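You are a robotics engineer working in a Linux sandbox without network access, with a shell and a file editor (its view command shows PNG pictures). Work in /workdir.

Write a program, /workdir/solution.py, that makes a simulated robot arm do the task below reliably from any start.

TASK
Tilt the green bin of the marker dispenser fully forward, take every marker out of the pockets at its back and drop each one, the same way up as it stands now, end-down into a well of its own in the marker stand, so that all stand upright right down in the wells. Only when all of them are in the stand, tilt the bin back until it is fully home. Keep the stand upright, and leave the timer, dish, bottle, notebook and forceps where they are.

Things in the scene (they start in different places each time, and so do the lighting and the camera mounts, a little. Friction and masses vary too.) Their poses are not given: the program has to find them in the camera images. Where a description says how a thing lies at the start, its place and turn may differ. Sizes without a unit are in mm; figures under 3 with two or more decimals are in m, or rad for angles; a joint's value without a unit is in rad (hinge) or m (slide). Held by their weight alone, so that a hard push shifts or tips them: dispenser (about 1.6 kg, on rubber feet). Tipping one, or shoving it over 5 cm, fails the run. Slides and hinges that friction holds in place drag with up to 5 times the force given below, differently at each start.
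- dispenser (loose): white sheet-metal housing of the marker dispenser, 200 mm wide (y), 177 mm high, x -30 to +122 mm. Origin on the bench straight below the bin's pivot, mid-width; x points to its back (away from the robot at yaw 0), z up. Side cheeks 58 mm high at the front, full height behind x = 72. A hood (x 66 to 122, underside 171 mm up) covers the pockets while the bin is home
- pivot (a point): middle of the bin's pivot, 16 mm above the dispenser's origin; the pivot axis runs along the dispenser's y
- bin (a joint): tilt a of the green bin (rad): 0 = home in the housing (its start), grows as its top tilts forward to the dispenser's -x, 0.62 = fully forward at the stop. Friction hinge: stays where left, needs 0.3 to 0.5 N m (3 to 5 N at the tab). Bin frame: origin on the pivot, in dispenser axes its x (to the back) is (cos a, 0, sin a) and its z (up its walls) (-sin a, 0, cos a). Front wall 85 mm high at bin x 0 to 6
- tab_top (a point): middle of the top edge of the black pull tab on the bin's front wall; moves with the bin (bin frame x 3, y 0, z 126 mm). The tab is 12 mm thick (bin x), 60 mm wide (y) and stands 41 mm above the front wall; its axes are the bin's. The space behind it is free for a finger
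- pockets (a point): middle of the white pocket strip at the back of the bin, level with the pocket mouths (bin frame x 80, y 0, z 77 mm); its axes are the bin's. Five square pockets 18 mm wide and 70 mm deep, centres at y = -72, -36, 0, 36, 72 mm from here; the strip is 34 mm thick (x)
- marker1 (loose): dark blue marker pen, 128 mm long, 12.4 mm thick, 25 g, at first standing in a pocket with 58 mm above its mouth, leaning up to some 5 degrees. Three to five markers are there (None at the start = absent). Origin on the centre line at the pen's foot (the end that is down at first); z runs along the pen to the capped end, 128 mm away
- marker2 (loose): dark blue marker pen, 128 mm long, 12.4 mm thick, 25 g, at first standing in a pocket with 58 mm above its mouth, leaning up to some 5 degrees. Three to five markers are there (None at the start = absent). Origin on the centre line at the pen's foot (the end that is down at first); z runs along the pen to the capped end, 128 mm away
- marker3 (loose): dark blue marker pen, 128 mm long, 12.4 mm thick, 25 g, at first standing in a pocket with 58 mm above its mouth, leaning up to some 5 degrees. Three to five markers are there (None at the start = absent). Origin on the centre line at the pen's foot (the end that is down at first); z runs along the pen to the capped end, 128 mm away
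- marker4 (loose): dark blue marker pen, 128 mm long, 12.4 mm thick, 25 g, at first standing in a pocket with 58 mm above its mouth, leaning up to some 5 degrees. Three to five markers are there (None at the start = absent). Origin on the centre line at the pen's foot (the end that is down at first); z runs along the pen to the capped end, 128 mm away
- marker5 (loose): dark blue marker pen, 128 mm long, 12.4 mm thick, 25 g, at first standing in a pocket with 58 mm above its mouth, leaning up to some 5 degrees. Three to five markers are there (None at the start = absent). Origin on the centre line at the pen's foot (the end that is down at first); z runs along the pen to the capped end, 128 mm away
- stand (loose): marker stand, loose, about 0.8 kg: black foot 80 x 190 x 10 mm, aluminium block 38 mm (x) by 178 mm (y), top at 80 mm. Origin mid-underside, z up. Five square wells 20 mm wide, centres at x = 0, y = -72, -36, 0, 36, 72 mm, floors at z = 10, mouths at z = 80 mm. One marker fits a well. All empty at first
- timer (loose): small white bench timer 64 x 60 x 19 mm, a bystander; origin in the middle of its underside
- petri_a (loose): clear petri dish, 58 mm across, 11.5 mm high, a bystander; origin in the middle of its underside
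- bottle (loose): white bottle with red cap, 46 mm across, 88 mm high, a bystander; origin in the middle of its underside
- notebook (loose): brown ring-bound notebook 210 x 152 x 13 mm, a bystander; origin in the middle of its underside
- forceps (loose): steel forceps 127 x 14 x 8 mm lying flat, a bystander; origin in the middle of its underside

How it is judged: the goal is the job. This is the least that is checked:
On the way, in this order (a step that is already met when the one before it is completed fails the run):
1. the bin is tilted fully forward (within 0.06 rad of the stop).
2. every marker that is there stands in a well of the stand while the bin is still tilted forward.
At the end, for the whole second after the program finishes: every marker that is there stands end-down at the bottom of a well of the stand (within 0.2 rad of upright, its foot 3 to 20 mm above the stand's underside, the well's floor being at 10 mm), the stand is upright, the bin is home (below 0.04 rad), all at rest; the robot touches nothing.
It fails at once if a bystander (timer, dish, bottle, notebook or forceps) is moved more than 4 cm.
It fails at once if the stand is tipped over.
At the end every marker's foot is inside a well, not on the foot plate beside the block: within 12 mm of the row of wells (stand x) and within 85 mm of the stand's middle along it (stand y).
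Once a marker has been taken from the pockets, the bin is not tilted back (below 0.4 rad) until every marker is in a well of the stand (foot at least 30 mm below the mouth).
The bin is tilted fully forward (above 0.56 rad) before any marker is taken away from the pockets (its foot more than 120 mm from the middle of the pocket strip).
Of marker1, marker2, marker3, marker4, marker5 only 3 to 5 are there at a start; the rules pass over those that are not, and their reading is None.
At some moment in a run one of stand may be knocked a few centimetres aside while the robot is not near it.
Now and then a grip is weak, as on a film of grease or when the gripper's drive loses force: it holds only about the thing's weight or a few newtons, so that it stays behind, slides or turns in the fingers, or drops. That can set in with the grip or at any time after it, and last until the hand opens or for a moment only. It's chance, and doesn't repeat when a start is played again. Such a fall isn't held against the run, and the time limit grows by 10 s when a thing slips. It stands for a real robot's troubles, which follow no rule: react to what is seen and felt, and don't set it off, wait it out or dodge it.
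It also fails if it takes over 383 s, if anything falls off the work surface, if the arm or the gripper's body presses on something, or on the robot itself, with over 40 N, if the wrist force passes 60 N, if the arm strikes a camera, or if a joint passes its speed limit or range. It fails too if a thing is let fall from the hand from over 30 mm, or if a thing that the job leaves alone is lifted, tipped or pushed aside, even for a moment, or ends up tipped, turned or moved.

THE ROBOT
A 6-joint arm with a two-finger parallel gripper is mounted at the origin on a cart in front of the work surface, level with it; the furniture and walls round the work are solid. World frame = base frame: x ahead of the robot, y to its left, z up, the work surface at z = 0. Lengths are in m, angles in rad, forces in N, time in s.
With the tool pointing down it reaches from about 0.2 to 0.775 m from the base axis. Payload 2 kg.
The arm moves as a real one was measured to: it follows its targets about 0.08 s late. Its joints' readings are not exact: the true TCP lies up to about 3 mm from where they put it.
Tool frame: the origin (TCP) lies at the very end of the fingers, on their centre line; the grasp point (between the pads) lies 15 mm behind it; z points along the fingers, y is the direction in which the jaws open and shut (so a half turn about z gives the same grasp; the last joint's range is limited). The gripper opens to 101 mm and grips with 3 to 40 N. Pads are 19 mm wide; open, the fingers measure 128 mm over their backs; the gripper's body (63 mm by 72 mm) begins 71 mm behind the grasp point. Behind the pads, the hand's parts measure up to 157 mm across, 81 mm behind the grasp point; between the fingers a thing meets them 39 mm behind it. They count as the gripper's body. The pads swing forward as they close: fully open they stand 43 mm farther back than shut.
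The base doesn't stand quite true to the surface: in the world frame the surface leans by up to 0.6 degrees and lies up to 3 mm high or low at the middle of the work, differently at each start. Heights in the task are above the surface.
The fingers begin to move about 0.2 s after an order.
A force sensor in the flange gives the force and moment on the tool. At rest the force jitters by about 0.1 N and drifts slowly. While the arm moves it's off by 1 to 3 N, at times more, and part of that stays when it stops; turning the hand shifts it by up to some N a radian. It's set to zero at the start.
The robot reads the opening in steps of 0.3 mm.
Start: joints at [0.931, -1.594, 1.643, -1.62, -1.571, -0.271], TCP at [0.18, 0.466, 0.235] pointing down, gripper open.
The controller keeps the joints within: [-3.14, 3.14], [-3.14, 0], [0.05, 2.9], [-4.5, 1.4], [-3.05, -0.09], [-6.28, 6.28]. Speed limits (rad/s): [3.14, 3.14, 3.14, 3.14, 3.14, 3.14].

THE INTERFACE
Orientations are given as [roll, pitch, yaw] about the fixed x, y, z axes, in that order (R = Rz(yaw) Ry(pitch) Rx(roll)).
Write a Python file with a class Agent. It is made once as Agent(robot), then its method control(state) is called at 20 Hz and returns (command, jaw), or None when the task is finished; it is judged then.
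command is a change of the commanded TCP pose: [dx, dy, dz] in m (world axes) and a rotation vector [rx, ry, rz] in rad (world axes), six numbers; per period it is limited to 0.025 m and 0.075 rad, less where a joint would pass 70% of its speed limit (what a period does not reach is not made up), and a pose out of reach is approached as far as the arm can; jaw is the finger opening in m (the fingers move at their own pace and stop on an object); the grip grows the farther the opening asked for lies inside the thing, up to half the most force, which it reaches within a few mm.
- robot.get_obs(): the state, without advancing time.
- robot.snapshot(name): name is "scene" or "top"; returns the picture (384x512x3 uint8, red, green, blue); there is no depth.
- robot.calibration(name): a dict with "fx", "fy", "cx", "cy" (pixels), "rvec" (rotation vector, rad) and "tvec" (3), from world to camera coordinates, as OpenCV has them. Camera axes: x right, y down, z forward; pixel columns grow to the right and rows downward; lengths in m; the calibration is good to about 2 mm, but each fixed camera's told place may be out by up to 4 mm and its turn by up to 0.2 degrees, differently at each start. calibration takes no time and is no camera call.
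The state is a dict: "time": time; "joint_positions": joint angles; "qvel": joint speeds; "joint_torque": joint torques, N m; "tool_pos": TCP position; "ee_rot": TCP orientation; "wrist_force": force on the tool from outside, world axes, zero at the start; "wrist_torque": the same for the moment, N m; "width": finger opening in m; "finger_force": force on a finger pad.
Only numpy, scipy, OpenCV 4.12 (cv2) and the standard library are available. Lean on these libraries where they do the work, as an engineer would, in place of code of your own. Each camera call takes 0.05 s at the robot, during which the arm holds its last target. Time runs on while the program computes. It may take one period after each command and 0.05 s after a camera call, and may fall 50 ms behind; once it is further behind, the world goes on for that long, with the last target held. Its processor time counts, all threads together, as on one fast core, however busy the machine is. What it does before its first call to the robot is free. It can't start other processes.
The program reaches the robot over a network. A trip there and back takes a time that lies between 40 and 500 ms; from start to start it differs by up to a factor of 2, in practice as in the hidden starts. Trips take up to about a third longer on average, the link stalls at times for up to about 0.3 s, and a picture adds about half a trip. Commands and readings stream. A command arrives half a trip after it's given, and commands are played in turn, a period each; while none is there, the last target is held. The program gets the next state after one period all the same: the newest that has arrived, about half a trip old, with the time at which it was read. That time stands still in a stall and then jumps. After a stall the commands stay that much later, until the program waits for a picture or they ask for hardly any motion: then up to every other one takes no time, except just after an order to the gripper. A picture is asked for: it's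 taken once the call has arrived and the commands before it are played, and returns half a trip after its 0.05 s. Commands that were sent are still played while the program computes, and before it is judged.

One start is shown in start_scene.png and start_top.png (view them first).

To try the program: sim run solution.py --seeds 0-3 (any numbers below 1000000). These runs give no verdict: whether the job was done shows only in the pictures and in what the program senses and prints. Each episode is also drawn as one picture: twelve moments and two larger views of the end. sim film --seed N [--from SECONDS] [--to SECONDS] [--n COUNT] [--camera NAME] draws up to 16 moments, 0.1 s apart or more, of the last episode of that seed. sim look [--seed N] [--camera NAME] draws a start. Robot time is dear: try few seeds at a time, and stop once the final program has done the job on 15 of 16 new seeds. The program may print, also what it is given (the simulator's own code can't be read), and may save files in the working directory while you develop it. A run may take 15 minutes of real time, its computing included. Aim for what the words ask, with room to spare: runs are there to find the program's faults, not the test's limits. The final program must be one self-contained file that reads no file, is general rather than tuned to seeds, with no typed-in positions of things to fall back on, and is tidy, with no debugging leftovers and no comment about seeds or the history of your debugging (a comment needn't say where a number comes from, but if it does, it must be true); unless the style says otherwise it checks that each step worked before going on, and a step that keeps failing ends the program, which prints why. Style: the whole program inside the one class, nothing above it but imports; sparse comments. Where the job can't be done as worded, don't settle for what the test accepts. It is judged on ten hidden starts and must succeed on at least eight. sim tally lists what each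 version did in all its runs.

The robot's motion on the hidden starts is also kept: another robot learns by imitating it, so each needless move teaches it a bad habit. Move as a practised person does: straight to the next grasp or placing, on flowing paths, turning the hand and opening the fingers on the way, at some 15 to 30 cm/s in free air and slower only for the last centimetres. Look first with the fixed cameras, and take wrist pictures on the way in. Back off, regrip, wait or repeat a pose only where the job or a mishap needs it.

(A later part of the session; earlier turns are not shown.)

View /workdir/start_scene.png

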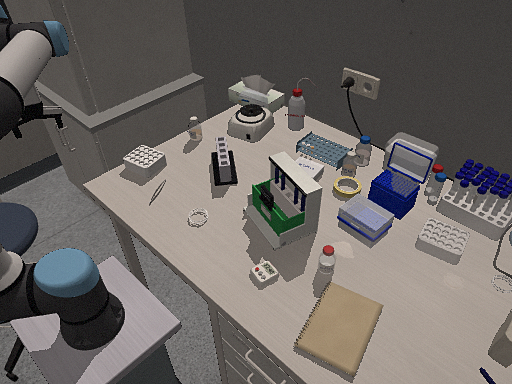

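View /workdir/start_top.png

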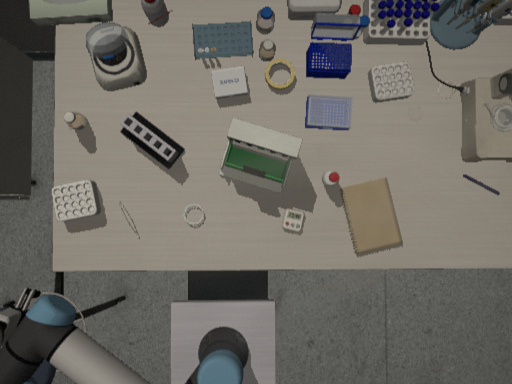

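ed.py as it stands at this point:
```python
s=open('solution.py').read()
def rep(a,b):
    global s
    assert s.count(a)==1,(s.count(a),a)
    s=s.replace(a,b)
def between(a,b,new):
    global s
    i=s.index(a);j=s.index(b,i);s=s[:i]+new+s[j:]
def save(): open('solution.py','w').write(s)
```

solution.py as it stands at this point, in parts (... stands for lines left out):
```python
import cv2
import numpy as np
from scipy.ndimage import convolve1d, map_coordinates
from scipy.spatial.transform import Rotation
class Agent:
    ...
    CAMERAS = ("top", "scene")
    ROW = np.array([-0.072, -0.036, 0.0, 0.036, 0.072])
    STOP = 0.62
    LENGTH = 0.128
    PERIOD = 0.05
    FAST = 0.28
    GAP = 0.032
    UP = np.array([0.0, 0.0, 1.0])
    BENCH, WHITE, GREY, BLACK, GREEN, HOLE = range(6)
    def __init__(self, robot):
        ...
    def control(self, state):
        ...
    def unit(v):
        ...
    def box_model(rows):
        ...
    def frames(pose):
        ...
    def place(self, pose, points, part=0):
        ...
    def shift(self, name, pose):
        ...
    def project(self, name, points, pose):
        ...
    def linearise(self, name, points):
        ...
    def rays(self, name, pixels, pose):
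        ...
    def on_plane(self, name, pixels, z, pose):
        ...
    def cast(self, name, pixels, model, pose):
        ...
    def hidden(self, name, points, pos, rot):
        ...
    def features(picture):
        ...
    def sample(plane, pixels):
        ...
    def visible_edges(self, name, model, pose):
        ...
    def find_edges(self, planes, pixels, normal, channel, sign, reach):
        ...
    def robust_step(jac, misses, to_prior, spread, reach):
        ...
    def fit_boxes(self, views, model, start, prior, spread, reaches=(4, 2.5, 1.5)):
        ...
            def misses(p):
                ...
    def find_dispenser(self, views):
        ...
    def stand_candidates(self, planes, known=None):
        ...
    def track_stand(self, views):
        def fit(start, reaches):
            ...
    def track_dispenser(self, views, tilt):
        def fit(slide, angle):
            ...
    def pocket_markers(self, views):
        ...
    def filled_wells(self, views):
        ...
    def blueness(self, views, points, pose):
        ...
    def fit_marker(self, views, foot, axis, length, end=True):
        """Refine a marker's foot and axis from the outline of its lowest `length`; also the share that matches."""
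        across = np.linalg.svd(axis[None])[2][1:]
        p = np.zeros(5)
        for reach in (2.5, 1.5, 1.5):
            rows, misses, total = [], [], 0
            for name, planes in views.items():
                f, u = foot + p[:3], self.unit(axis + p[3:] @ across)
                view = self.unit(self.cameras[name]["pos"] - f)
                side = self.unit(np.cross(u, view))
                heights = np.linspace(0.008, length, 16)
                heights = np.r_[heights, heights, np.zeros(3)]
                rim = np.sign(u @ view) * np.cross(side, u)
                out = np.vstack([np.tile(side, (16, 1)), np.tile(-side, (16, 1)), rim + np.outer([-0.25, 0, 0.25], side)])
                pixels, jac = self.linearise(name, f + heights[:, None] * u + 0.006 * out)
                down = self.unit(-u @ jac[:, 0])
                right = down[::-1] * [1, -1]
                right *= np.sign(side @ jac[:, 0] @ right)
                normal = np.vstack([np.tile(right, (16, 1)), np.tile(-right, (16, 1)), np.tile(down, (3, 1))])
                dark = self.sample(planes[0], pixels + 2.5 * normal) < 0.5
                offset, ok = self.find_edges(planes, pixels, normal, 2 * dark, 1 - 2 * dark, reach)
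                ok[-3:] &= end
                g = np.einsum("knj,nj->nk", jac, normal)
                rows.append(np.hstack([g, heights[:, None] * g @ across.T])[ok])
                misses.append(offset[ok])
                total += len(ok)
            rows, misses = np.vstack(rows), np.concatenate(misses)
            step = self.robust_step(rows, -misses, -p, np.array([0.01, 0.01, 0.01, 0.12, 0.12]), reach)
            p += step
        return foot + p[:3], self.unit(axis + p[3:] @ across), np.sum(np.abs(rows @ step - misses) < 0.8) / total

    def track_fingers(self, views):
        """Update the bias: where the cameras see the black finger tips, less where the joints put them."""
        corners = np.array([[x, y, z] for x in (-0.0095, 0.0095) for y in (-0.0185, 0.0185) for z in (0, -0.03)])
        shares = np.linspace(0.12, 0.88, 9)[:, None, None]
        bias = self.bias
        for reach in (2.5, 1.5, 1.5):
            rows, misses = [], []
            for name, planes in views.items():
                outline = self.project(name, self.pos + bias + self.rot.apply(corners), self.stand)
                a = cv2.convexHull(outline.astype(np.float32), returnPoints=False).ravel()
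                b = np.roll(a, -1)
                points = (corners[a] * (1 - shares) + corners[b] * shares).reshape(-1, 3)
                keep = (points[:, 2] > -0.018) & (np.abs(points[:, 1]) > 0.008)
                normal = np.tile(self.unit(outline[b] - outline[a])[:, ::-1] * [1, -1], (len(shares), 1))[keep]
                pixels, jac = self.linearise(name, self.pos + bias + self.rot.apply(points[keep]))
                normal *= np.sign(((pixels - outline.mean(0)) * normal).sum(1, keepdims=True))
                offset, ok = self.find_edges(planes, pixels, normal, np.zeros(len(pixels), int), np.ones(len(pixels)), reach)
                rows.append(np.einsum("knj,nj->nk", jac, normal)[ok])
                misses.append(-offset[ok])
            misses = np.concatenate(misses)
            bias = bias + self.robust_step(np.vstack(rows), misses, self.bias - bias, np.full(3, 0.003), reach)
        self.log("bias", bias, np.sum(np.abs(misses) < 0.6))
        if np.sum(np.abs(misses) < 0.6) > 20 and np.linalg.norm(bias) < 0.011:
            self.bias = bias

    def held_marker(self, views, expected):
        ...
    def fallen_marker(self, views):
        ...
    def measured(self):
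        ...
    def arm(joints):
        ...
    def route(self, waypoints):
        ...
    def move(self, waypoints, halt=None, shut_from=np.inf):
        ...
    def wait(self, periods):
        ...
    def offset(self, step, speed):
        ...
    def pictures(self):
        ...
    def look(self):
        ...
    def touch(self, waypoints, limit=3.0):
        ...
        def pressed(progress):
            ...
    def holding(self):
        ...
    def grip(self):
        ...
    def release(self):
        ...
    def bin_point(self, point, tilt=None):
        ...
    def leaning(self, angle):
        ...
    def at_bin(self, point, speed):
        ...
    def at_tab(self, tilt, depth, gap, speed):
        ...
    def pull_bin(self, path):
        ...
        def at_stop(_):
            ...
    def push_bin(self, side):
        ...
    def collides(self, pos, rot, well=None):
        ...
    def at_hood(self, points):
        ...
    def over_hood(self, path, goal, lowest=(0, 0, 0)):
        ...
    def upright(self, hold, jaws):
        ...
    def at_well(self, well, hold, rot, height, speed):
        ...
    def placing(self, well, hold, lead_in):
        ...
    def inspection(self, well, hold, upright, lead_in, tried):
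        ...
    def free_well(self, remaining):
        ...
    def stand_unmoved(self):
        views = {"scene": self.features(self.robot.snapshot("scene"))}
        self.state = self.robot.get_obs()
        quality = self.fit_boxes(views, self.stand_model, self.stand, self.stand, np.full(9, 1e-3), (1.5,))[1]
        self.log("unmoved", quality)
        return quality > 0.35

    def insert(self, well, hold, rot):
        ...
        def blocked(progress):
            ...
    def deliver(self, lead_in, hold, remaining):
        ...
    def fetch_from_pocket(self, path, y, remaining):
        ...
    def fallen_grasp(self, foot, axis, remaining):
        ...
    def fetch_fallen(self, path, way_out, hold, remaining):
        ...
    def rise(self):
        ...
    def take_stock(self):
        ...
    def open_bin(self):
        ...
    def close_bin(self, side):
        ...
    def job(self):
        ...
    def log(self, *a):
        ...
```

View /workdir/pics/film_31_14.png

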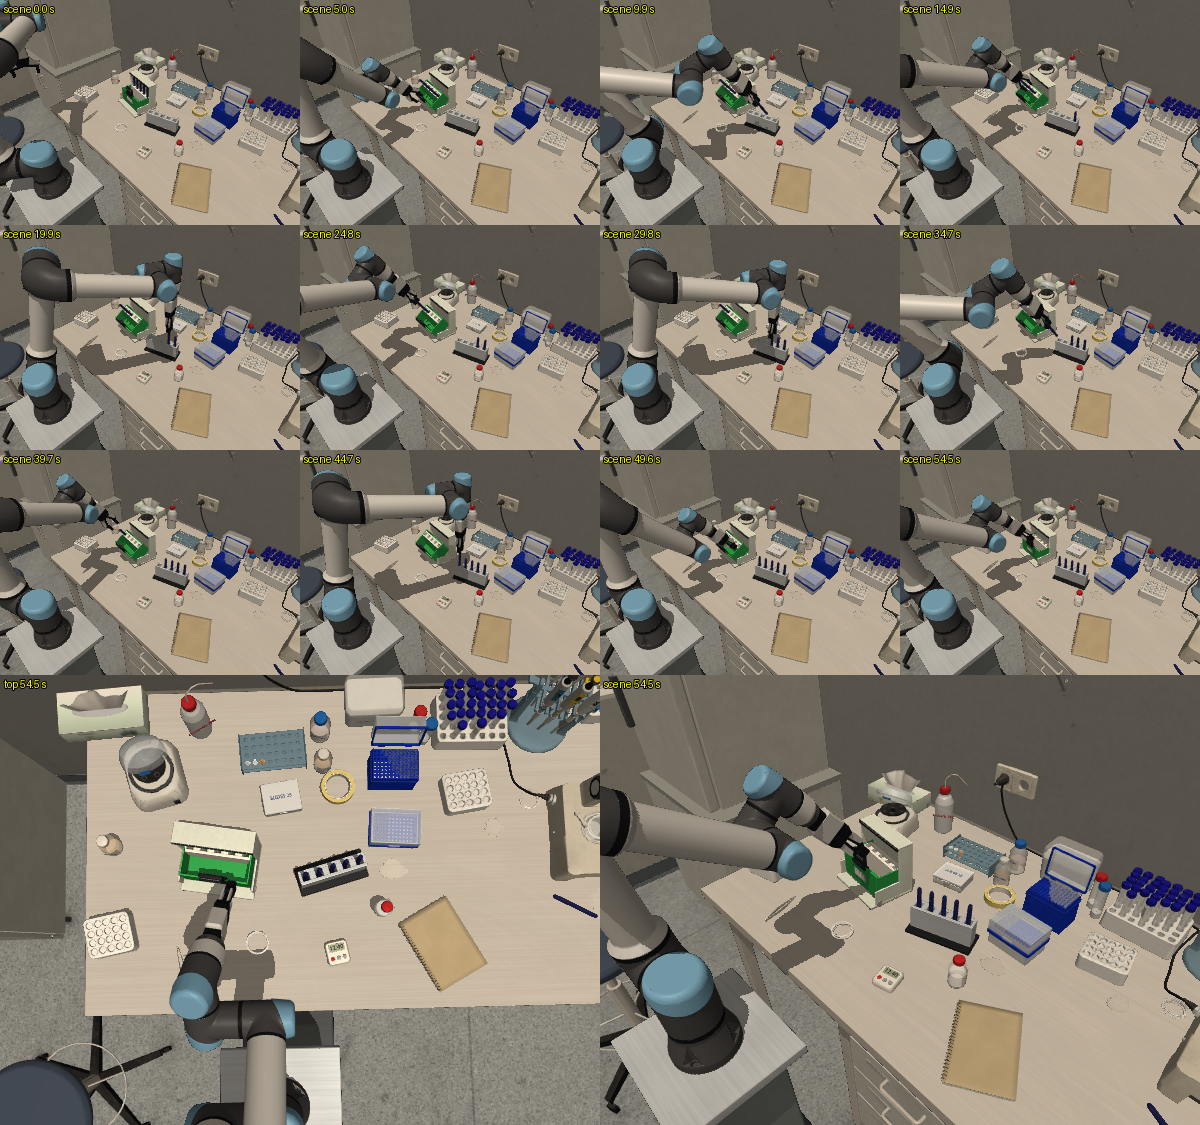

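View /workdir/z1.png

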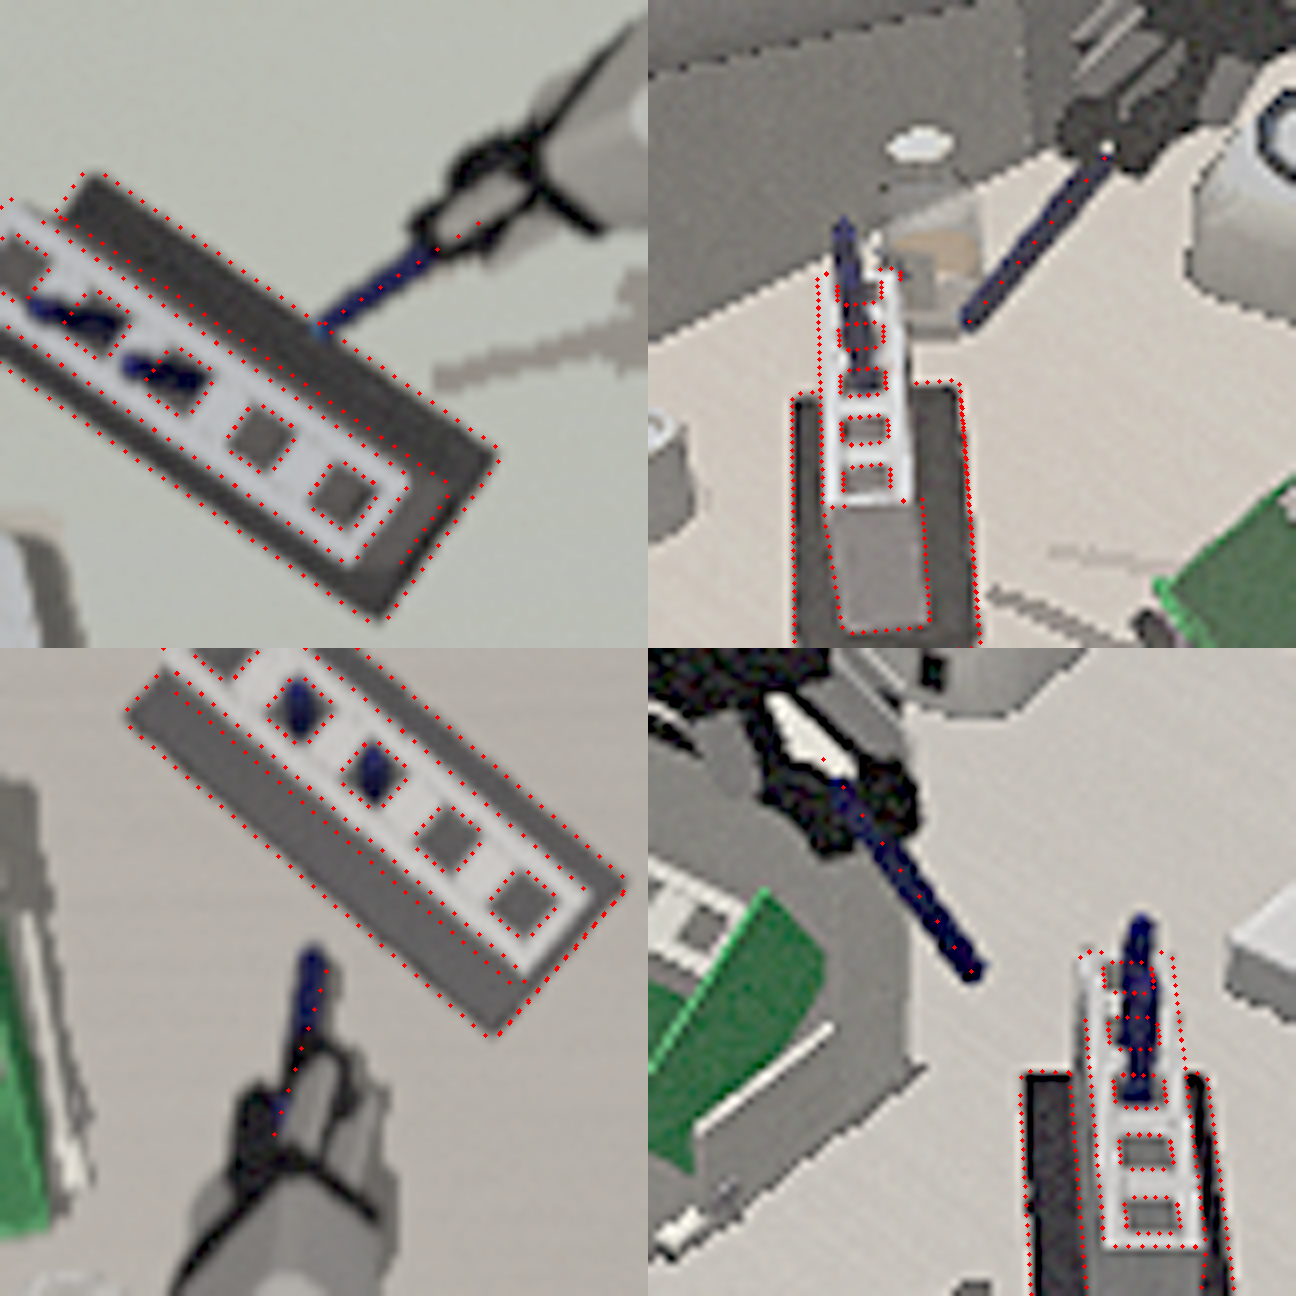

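```bash
cd /workdir && cat rp.py ft.py; cat > um.py <<'E'
from rp import *
rng=np.random.default_rng(0);ims=[]
for t in ['58242','64612','15900','90488']:
    A,d=load(t);P=d['pics'];i=0
    while i<len(P):
        if P[i]['name']=='top': i+=2;continue
        p=P[i];i+=1
        A.pos=p['pos'];A.rot=Rotation.from_quat(p['quat']);A.stand=p['stand']
        V={'scene':A.features(p['im'])}
        q=lambda s:A.fit_boxes(V,A.stand_model,s,s,np.full(9,1e-3),(1.5,))[1]
        o=[]
        for k in range(40):
            a=rng.uniform(0,6.28);r=rng.uniform(.02,.06);s=A.stand.copy();s[:2]+=r*np.array([np.cos(a),np.sin(a)]);o.append(q(s))
        print(t,round(q(A.stand),2),np.round(np.percentile(o,[50,80,90,100]),2))
        c=A.project('scene',A.stand[:3]+[0,0,.05],A.stand).round()
        if t=='64612':
            z=cv2.resize(cv2.getRectSubPix(p['im'],(101,101),tuple(map(float,c)))[...,::-1],None,fx=5,fy=5,interpolation=cv2.INTER_CUBIC)
            pts,part,*_=A.visible_edges('scene',A.stand_model,A.stand)
            for u in A.project('scene',A.place(A.stand,pts,part),A.stand):cv2.circle(z,tuple(((u-c+50.5)*5).astype(int)),1,(0,0,255),-1)
            ims.append(z)
cv2.imwrite('z1.png',np.hstack(ims[:3]))
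E
python3 um.py
```

View /workdir/z1.png

```text
import pickle,sys,numpy as np,cv2,time
from scipy.spatial.transform import Rotation as Ro
from solution import Agent
np.set_printoptions(precision=4,suppress=True,linewidth=200)
class R:
    def __init__(s,c):s.c=c
    def calibration(s,n):return s.c[n]
def load(tag):
    d=pickle.load(open(f'data/r{tag}.pkl','rb'));A=Agent(R(d['cal']));return A,d
def at(A,d,i):
    P=d['pics'][2*i:2*i+2];p=P[0];A.pos=p['pos'];A.rot=Ro.from_quat(p['quat']);A.stand=p['stand'].copy();A.dispenser=p['disp'].copy()
    return {p['name']:A.features(p['im']) for p in P}
from rp import *
def looks(t):
    A,d=load(t)
    for i in range(len(d['pics'])//2):
        p=d['pics'][2*i];st=[s[0] for s in d['trace'] if s[0]['time']>p['t']+.2]
        if st and .009<st[0]['width']<.013 and st[0]['finger_force']>5:
            V=at(A,d,i);A.state=st[0];A.pos,A.rot=A.measured();A.track_stand(V);yield A,d,i,V
TAGS=('06823','72785','48314','60519','59618','34478','94062')
if __name__=='__main__':
  tiles=[]
  for t in TAGS[:6]:
    for k,(A,d,i,V) in enumerate(looks(t)):
      if k in(0,2):
        for p in d['pics'][2*i:2*i+2]:
            n=p['name'];c=A.project(n,A.pos-.015*A.rot.apply(A.UP),A.stand).round();S=10;h=15
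            z=cv2.resize(cv2.getRectSubPix(p['im'],(2*h+1,2*h+1),tuple(map(float,c)))[...,::-1],None,fx=S,fy=S,interpolation=cv2.INTER_CUBIC);z=(255*(z/255.)**.6).astype(np.uint8)
            for sg in(-1,1):
                P=np.array([[x,sg*y,zz] for x in(-.0095,.0095) for y in (.0057,.0192) for zz in (0,-.03)])
                Q=((A.project(n,A.pos+A.rot.apply(P),A.stand)-c+h+.5)*S).astype(int)
                for a in range(8):
                    for b in (1,2,4):cv2.line(z,tuple(Q[a]),tuple(Q[a^b]),(0,0,255),1)
            tiles.append(z)
  tiles+=[tiles[0]*0]*(-len(tiles)%4)
  cv2.imwrite('z1.png',np.vstack([np.hstack(tiles[i:i+4]) for i in range(0,len(tiles),4)]))
Traceback (most recent call last):
  File "/workdir/um.py", line 8, in <module>
    A.pos=p['pos'];A.rot=Rotation.from_quat(p['quat']);A.stand=p['stand']
                         ^^^^^^^^
NameError: name 'Rotation' is not defined
```

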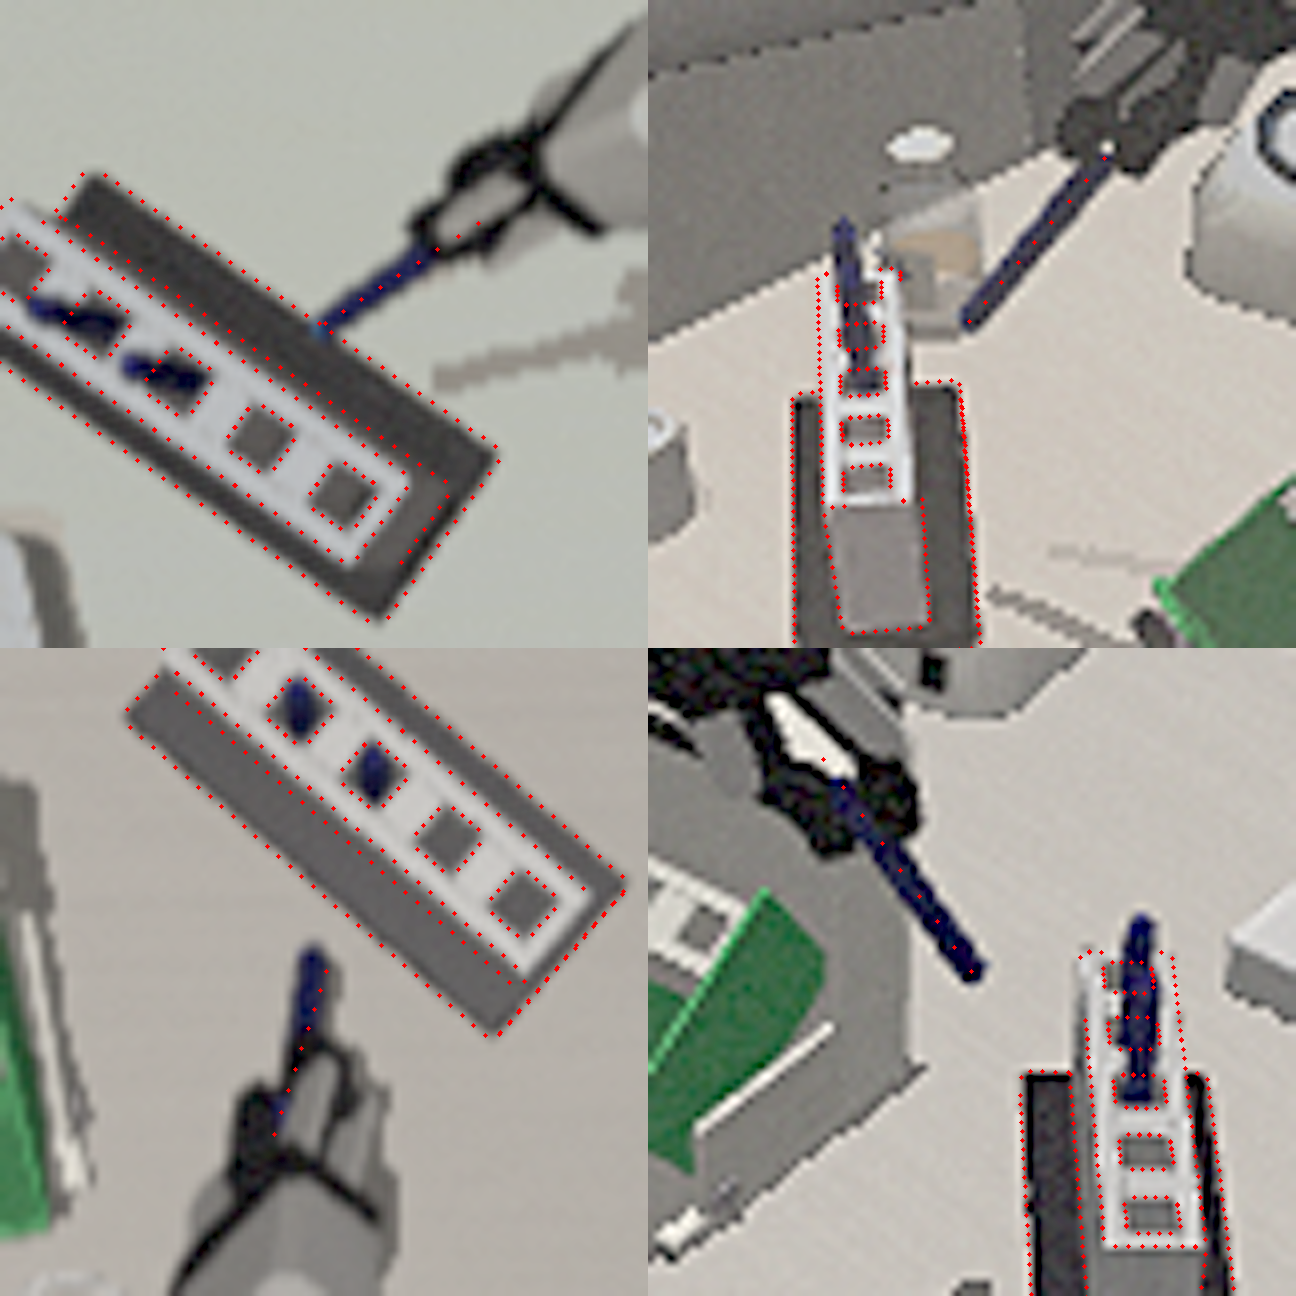

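```bash
cd /workdir && sed -i 's/Rotation.from_quat/Ro.from_quat/' um.py && python3 um.py
```

View /workdir/z1.png

```text
58242 0.94 [0.09 0.2  0.33 0.51]
58242 0.9 [0.1  0.14 0.2  0.42]
58242 0.88 [0.09 0.14 0.23 0.57]
64612 0.39 [0.06 0.14 0.18 0.19]
64612 0.42 [0.07 0.1  0.13 0.24]
64612 0.53 [0.1  0.15 0.26 0.39]
64612 0.62 [0.11 0.17 0.19 0.34]
64612 0.7 [0.13 0.18 0.2  0.36]
15900 0.8 [0.13 0.28 0.3  0.53]
15900 0.89 [0.19 0.33 0.38 0.54]
15900 0.91 [0.1  0.26 0.29 0.55]
90488 0.75 [0.09 0.2  0.25 0.41]
90488 0.73 [0.09 0.22 0.25 0.36]
90488 0.72 [0.12 0.24 0.28 0.47]
```

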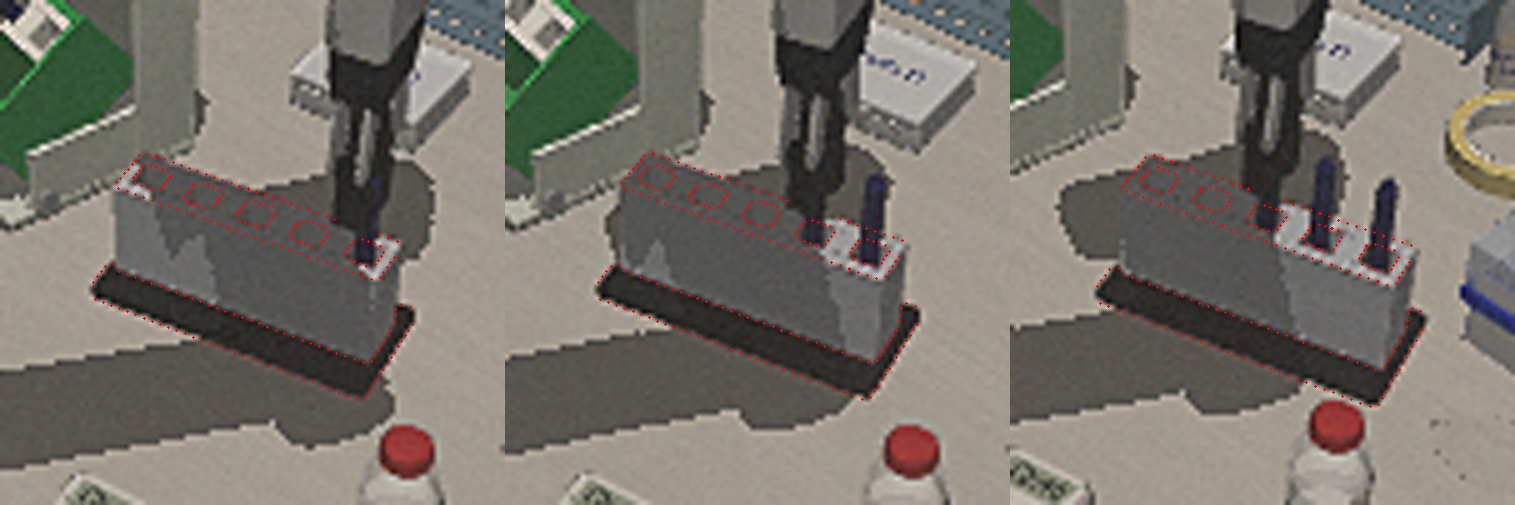

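```bash
cd /workdir && sed -i "s/        q=lambda s:A.fit_boxes(V,A.stand_model/        low=A.stand_model['points'][:,2]<.011;M=dict(A.stand_model,**{k:A.stand_model[k][low] for k in ('points','along','part')});q=lambda s:A.fit_boxes(V,M/" um.py && python3 um.py
cat > rp2.py <<'E'
from rp import *
def pairs(d):
    P=d['pics'];return [i for i in range(len(P)-1) if P[i]['name']=='top']
def at2(A,d,i):
    P=d['pics'][i:i+2];p=P[0];A.pos=p['pos'];A.rot=Ro.from_quat(p['quat']);A.stand=p['stand'].copy();A.dispenser=p['disp'].copy()
    return {p['name']:A.features(p['im']) for p in P}
def looks(t):
    A,d=load(t)
    for i in pairs(d):
        p=d['pics'][i];st=[s[0] for s in d['trace'] if s[0]['time']>p['t']+.2]
        if st and .009<st[0]['width']<.013 and st[0]['finger_force']>5:
            V=at2(A,d,i);A.state=st[0];A.pos,A.rot=A.measured();A.track_stand(V);yield A,d,i,V
TAGS='06823 72785 48314 60519 59618 34478 94062 81841 20199 99417 56241 58242 64612 15900 90488'.split()
E
cat > cmp.py <<'E'
from rp2 import *
for t in TAGS:
    for A,d,i,V in looks(t):
        o=A.fit_marker;out=[];b=A.bias.copy()
        for c in (9,.7,.6):
            A.bias=b.copy();res=[]
            A.fit_marker=lambda v,*k,**kw:(res.append(o({n:np.concatenate([np.minimum(p[:1],c),p[1:]]) for n,p in v.items()},*k,**kw)),res[-1])[1]
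            h=A.held_marker(V,(0,-A.UP))
            out.append('None' if h is None else '%s %.2f q%.2f'%(np.round(h[0]*1e3,1),h[1][0],res[-1][2]))
        A.fit_marker=o
        print(t,i,' | '.join('%-34s'%x for x in out))
E
python3 cmp.py
```

```text
58242 1.0 [0.04 0.08 0.14 0.64]
58242 1.0 [0.04 0.1  0.25 0.63]
58242 1.0 [0.04 0.11 0.26 0.6 ]
64612 1.0 [0.03 0.09 0.54 0.6 ]
64612 1.0 [0.02 0.06 0.12 0.6 ]
64612 1.0 [0.03 0.11 0.55 0.63]
64612 1.0 [0.03 0.08 0.22 0.61]
64612 1.0 [0.02 0.06 0.08 0.64]
15900 1.0 [0.05 0.2  0.44 0.7 ]
15900 1.0 [0.05 0.19 0.49 0.67]
15900 1.0 [0.04 0.15 0.21 0.69]
90488 0.97 [0.05 0.1  0.15 0.62]
90488 0.99 [0.03 0.09 0.45 0.54]
90488 1.0 [0.04 0.11 0.25 0.63]
06823 4 [-2.1 -1.8 94.1] 0.00 q0.90        | [-2.7 -1.6 92.2] 0.01 q0.87        | [-3.  -1.3 91.6] 0.01 q0.77       
06823 6 [-3.1 -1.3 92.4] 0.01 q0.90        | [-3.6 -1.4 91.6] 0.01 q0.93        | [-3.8 -1.1 90.4] 0.01 q0.77       
06823 8 [-3.9 -1.4 93.9] 0.00 q0.93        | [-4.5 -1.1 92.1] 0.01 q0.91        | [-4.8 -0.8 91.4] 0.01 q0.79       
06823 10 [-3.5 -1.3 93.9] 0.00 q0.93        | [-4.  -1.2 92.5] 0.00 q0.89        | [-4.3 -0.9 91.8] 0.00 q0.77       
72785 4 [-3.4 -1.4 94.9] -0.00 q0.90       | [-4.  -0.  92.1] 0.00 q0.77        | [-4.2  0.2 91.6] 0.00 q0.77       
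72785 6 [-3.3 -0.1 94.4] -0.00 q0.91       | [-3.4  0.6 91.5] -0.00 q0.73       | [-3.5  1.  90.8] -0.00 q0.73      
72785 8 [-3.   0.3 94. ] 0.00 q0.91        | [-3.  -0.4 93.4] 0.01 q0.77        | [-3.  1. 92.] -0.01 q0.74         
72785 10 [ 0.6  0.4 87.8] -0.03 q0.96       | [ 0.9 -0.8 85.4] -0.02 q0.76       | [ 1.  -1.1 84.9] -0.02 q0.73      
72785 12 [ 49.7   9.5 105. ] -0.45 q0.97    | [ 47.9   9.9 103.1] -0.45 q0.89    | [ 47.3  10.2 102.5] -0.45 q0.81   
48314 4 [ 0.7 -0.8 93.9] -0.00 q0.87       | [-0.6 -0.6 91.6] 0.00 q0.79        | [-0.9 -0.6 91. ] 0.00 q0.80       
48314 6 [-0.7 -1.  95.2] -0.00 q0.93       | [-1.2 -0.9 93.3] -0.00 q0.93       | [-1.4 -0.8 92.7] -0.00 q0.91      
48314 8 [-5.8  1.4 89.4] 0.07 q0.81        | [-2.5 -0.2 93.3] 0.00 q0.93        | [-2.5 -0.4 93. ] -0.00 q0.91      
48314 10 [-0.9  0.  94.8] 0.00 q0.94        | [-0.9 -0.3 93.7] -0.00 q0.93       | [-1.1 -0.3 93.4] -0.00 q0.91      
60519 4 [-1.6 -0.3 94.1] 0.02 q0.86        | [-2.2 -0.4 93. ] 0.02 q0.86        | [-2.4 -0.5 92.6] 0.02 q0.81       
60519 6 [-6.1 -0.  83.6] 0.10 q0.79        | [-7.  -1.1 82.1] 0.10 q0.71        | [-7.7 -1.7 81. ] 0.11 q0.71       
60519 8 [-1.3 -1.  98. ] -0.00 q0.89       | [ 0.1 -2.9 97.8] -0.06 q0.81       | [ 0.3 -3.  98. ] -0.07 q0.77      
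60519 10 [-1.7 -0.4 95.6] 0.02 q0.91        | [-2.5 -0.5 94. ] 0.02 q0.81        | [-2.8 -0.4 93.2] 0.02 q0.76       
60519 12 [-13.4  -7.6 122.5] 0.05 q0.96     | [-11.7  -6.2 123.9] 0.02 q0.81     | [-11.3  -6.  124.4] 0.01 q0.83    
60519 16 [-0.2  0.1 95.2] -0.00 q0.90       | [-0.3 -0.1 93.9] -0.00 q0.89       | [-0.6  0.2 93.1] -0.00 q0.81      
59618 6 [-0.4 -1.8 96.7] -0.01 q0.94       | [-1.1 -1.  95.4] -0.00 q0.80       | [-1.5 -0.7 94.7] -0.00 q0.80      
59618 8 [-0.  -0.9 95.1] -0.00 q0.89       | [-0.6  0.3 93.2] 0.00 q0.73        | [-0.9  0.7 92.6] 0.00 q0.73       
59618 10 [-5.7  0.6 87.6] 0.01 q0.76        | [-6.1  0.5 86.6] 0.02 q0.73        | [-6.2  0.4 86. ] 0.03 q0.73       
34478 4 [-0.2 -2.5 95.8] 0.01 q0.81        | [ 0.3 -2.9 95.2] 0.03 q0.80        | [ 0.4 -3.1 95.1] 0.03 q0.80       
94062 4 [-1.2  0.4 93.1] 0.01 q0.71        | [-1.2 -0.1 91.7] 0.00 q0.73        | [-1.2 -0.1 91.9] -0.00 q0.69      
94062 12 [-1.4  0.9 91.7] -0.01 q0.90       | [-0.9  0.9 92.4] -0.03 q0.89       | [-0.5  0.9 92.7] -0.03 q0.81      
81841 4 [-1.4 -1.2 93.1] 0.00 q0.90        | [-1.7 -1.3 91.2] -0.00 q0.91       | [-2.2 -1.2 90.2] -0.00 q0.79      
81841 6 [ 0.  -0.9 95.6] -0.01 q0.84       | [ 18.2   8.2 109.4] -0.09 q0.94    | [ 19.    8.5 110.1] -0.10 q0.94   
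81841 8 [-10.3   6.7 107.6] 0.07 q0.86     | [ -9.1   8.  109.5] 0.05 q0.81     | [ -9.2   8.3 109.1] 0.05 q0.77    
81841 10 [-10.2   6.9 102.4] 0.18 q0.89     | [-10.    6.8 102. ] 0.15 q0.83     | [-10.    6.8 102.1] 0.16 q0.81    
81841 12 [-15.4  -0.4  73.3] 0.15 q1.00     | [-13.9   0.4  73.3] 0.09 q0.80     | [-12.6   0.1  73.2] 0.03 q0.76    
81841 14 [-8.8  6.6 80.9] -0.02 q0.96       | [-9.9  5.  79.6] -0.00 q0.99       | [-7.8  7.  82.4] -0.02 q0.67      
81841 16 [-1.2 -1.6 92.6] 0.00 q0.94        | [-2.  -1.9 91.1] 0.00 q0.81        | [-2.5 -2.  90.1] 0.01 q0.80       
81841 18 [ 1.   0.2 97.9] -0.21 q0.74       | [ 20.3   8.3 112.2] -0.03 q0.60    | [-0.6 -5.  93.6] -0.24 q0.64      
20199 4 [-0.9 -3.  99. ] 0.02 q0.87        | [-1.9 -2.8 96.8] 0.03 q0.81        | [-3.3 -2.8 96.4] 0.08 q0.70       
20199 6 None                               | None                               | None                              
20199 8 [-2.2 -2.5 99.1] -0.01 q0.84       | [-4.  -2.5 96.8] 0.02 q0.69        | [-4.2 -2.6 96. ] 0.03 q0.69       
20199 10 None                               | None                               | None                              
20199 12 [-0.8 -2.8 99. ] -0.00 q0.96       | [ 0.8 -3.1 98.6] 0.01 q0.76        | [ 1.6 -3.5 98.8] 0.01 q0.76       
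20199 14 None                               | None                               | None                              
20199 16 [-1.1 -0.8 98.2] -0.01 q0.94       | [ 0.7 -0.9 97.8] 0.01 q0.76        | [ 1.3 -1.  97.9] 0.01 q0.76       
20199 18 None                               | [ 45.5   0.5 123.5] -0.22 q0.56    | None                              
99417 4 [-0.9 -1.8 96.8] -0.00 q0.93       | [-1.1 -1.3 94.9] 0.00 q0.93        | [-1.2 -1.3 94.3] 0.00 q0.93       
99417 6 [-1.6 -2.3 97.5] -0.00 q0.93       | [-1.7 -2.  96.9] 0.00 q0.91        | [-1.9 -1.9 96.6] 0.00 q0.89       
99417 8 [ 0.9 -3.1 98.1] -0.02 q0.93       | [ 0.9 -3.  96.3] -0.01 q0.94       | [ 1.3 -3.4 96.2] -0.01 q0.93      
99417 10 [  5.4  -5.1 101.5] -0.02 q0.84    | [  5.9  -5.1 101.7] -0.02 q0.86    | [  6.9  -6.  102.1] -0.02 q0.84   
99417 12 [-0.9 -1.2 95.5] 0.00 q0.93        | [-1.4 -0.9 94.4] 0.01 q0.94        | [-1.4 -0.9 93.9] 0.01 q0.94       
99417 14 [-0.3 -2.2 96.8] -0.00 q0.94       | [-0.4 -2.1 95.9] -0.00 q0.93       | [-0.5 -2.2 95.9] 0.00 q0.94       
99417 16 [ 2.1 -3.7 98.4] -0.02 q0.94       | [ 1.5 -3.1 96.8] -0.02 q0.94       | [ 1.3 -3.  96.6] -0.02 q0.94      
99417 18 [ 1.8 -3.2 97.9] 0.01 q0.71        | [ 2.8 -3.9 99.1] 0.00 q0.73        | [ 2.3 -3.4 97.6] 0.01 q0.71       
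99417 20 [-1.  -1.  95.8] -0.00 q0.94       | [-1.1 -0.9 95. ] 0.00 q0.96        | [-1.2 -0.9 94.3] 0.01 q0.94       
99417 22 [-0.3 -1.3 94.6] 0.00 q0.94        | [-0.6 -1.  93.1] 0.01 q0.94        | [-0.8 -1.  92.6] 0.02 q0.94       
99417 24 [ 1.1 -2.8 97.4] -0.01 q0.93       | [ 1.1 -2.7 96.5] -0.01 q0.93       | [ 1.2 -3.  96.4] -0.01 q0.94      
99417 26 [-5.1  1.6 92.9] 0.11 q0.74        | [-3.1  0.2 95. ] 0.11 q0.66        | [-1.3 -0.7 95.1] 0.03 q0.64       
56241 4 [-0.6  0.6 94.7] -0.01 q0.97       | [-0.9  0.2 93.3] -0.00 q0.97       | [-1.   0.3 93.2] -0.00 q0.97      
56241 6 [  4.2   4.6 101.8] 0.02 q0.76     | [  3.3   3.7 100.5] 0.02 q0.76     | [ 2.9  3.2 99.3] 0.02 q0.74       
56241 8 [-0.3  1.3 97.6] -0.00 q1.00       | [ 1.5  2.4 97.4] 0.01 q0.77        | [ 1.5  2.5 97.2] 0.02 q0.77       
56241 10 [-7.6 -2.3 90.8] 0.10 q0.90        | None                               | None                              
56241 14 [-2.4  1.3 96. ] -0.00 q0.96       | [-2.5  1.3 95.9] -0.00 q0.96       | [-2.6  1.2 95.8] -0.00 q0.96      
56241 16 None                               | None                               | None                              
56241 18 [-2.3  1.9 98.6] -0.01 q0.97       | [-2.7  1.9 97.2] -0.00 q0.91       | [-2.8  1.8 97. ] 0.00 q0.91       
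56241 20 None                               | None                               | None                              
56241 22 [-2.4  1.5 97.6] 0.01 q0.91        | [-0.7  1.5 98.6] 0.00 q0.79        | [-0.2  1.5 98.6] 0.00 q0.77       
56241 24 None                               | None                               | None                              
58242 4 [-3.6  0.6 93.5] -0.01 q0.91       | [-3.2  0.3 93.4] -0.00 q0.93       | [-3.1  0.2 93.5] -0.00 q0.91      
58242 7 [ 0.8 -1.2 93.3] -0.01 q0.87       | [ 1.  -1.2 93.7] -0.01 q0.89       | [ 0.7 -1.4 91.7] -0.01 q0.86      
58242 12 [-0.1 -0.9 93.6] 0.00 q0.90        | [-0.5 -1.2 92. ] 0.00 q0.93        | [-0.9 -1.3 91.2] 0.01 q0.84       
64612 4 [-4.4  0.3 95.5] 0.00 q0.96        | [-4.6 -0.1 94.3] 0.01 q0.94        | [-4.8 -0.2 93.8] 0.01 q0.86       
64612 7 [ 1.1 -0.2 93.8] -0.01 q0.80       | [ 1.2  0.  93. ] -0.01 q0.81       | [ 1.2 -0.  92.8] -0.02 q0.83      
64612 10 [ 0.4 -0.4 96.8] 0.00 q0.91        | [-0.1 -0.6 93.5] 0.01 q0.87        | [-0.2 -0.7 93. ] 0.01 q0.81       
64612 13 [ 0.4 -0.1 95. ] 0.00 q0.94        | [-0.  -0.4 92.4] 0.01 q0.89        | [-0.4 -0.7 91.4] 0.01 q0.81       
64612 16 [ 0.9  0.2 93.6] -0.00 q0.94       | [ 0.4 -0.2 92.3] 0.01 q0.90        | [-0.2 -0.5 91.2] 0.01 q0.84       
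15900 4 [-1.  -1.5 95.2] -0.00 q0.93       | [-1.4 -1.6 93.4] -0.00 q0.94       | [-1.4 -1.8 93.5] -0.00 q0.93      
15900 7 [-9.6 -0.7 98.1] 0.09 q0.91        | [-9.1 -1.2 97.8] 0.08 q0.90        | [-9.1 -1.3 97.6] 0.08 q0.90       
15900 10 [ 1.6 -0.9 96.6] -0.00 q0.93       | [ 1.4 -1.4 96.2] -0.00 q0.93       | [ 0.8 -1.2 95.5] -0.00 q0.84      
90488 4 [-0.2 -0.9 94.5] 0.00 q0.97        | [-0.4 -0.5 93.5] 0.01 q0.93        | [-0.6 -0.  92.8] 0.01 q0.77       
90488 7 [ 0.8 -0.1 93.9] 0.01 q0.99        | [ 0.5 -0.  92.2] 0.01 q1.00        | [ 0.2  0.4 91.5] 0.01 q0.89       
90488 10 [-7.9 -0.5 94.7] 0.09 q0.93        | [-8.4 -0.3 93.6] 0.09 q0.93        | [-8.9  0.4 92.8] 0.10 q0.79
```

```bash
cd /workdir && cp solution.py sol_before.py && cat > e.py <<'E'
from ed import *
rep('''        for reach in (2.5, 1.5, 1.5):
            rows, misses, total = [], [], 0
            for name, planes in views.items():
                f, u =''','''        # The first pass treats shadow as bench, so that it does not take a shadow's edge for the marker's.
        for reach, ceiling in ((2.5, 0.65), (1.5, 2), (1.5, 2)):
            rows, misses, total = [], [], 0
            for name, planes in views.items():
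                planes = np.minimum(planes[0], ceiling), planes[2]
                f, u =''')
rep("normal, 2 * dark, 1 - 2 * dark, reach)","normal, 1 * dark, 1 - 2 * dark, reach)")
rep('''        views = {"scene": self.features(self.robot.snapshot("scene"))}
        self.state = self.robot.get_obs()
        quality = self.fit_boxes(views, self.stand_model, self.stand, self.stand, np.full(9, 1e-3), (1.5,))[1]
        self.log("unmoved", quality)
        return quality > 0.35
''','''        """Judged by the black foot alone, which still shows in the arm's shadow."""
        views = {"scene": self.features(self.robot.snapshot("scene"))}
        self.state = self.robot.get_obs()
        low = self.stand_model["points"][:, 2] < 0.011
        foot = dict(self.stand_model, **{key: self.stand_model[key][low] for key in ("points", "along", "part")})
        quality = self.fit_boxes(views, foot, self.stand, self.stand, np.full(9, 1e-3), (1.5,))[1]
        self.log("unmoved", quality)
        return quality > 0.72
''')
save()
E
python3 e.py; cat > cmp.py <<'E'
from rp2 import *
import sol_before
for t in TAGS:
    for A,d,i,V in looks(t):
        out=[];b=A.bias.copy()
        for C in (sol_before.Agent,Agent):
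            A.bias=b.copy();res=[]
            A.fit_marker=lambda *k,**kw:(res.append(C.fit_marker(A,*k,**kw)),res[-1])[1]
            h=A.held_marker(V,(0,-A.UP));out.append((h,res[-1][2] if res else 0))
        a,b=out[0][0],out[1][0]
        if (a is None)!=(b is None) or a is not None and np.linalg.norm(a[0]-b[0])>.001:
            print(t,i,' | '.join('%-34s'%('None' if h is None else '%s %.2f q%.2f'%(np.round(h[0]*1e3,1),h[1][0],q)) for h,q in out))
E
python3 cmp.py
```

```text
48314 8 [-5.8  1.4 89.4] 0.07 q0.81        | [-2.2 -0.  94.1] 0.01 q0.79       
34478 4 [-0.2 -2.5 95.8] 0.01 q0.81        | [-1.8 -2.5 94.5] 0.08 q0.87       
81841 6 [ 0.  -0.9 95.6] -0.01 q0.84       | [ 13.5   6.1 106.7] -0.03 q0.87   
81841 14 [-8.8  6.6 80.9] -0.02 q0.96       | [-8.   7.1 82.1] -0.03 q0.81      
81841 18 [ 1.   0.2 97.9] -0.21 q0.74       | [ 21.7  11.6 115.7] -0.02 q0.56   
20199 14 None                               | [ 90.3   3.7 102.4] -0.59 q0.60   
56241 6 [  4.2   4.6 101.8] 0.02 q0.76     | [  4.5   4.8 102.8] 0.01 q0.76    
56241 10 [-7.6 -2.3 90.8] 0.10 q0.90        | [-8.4 -3.1 89.4] 0.12 q0.93
```

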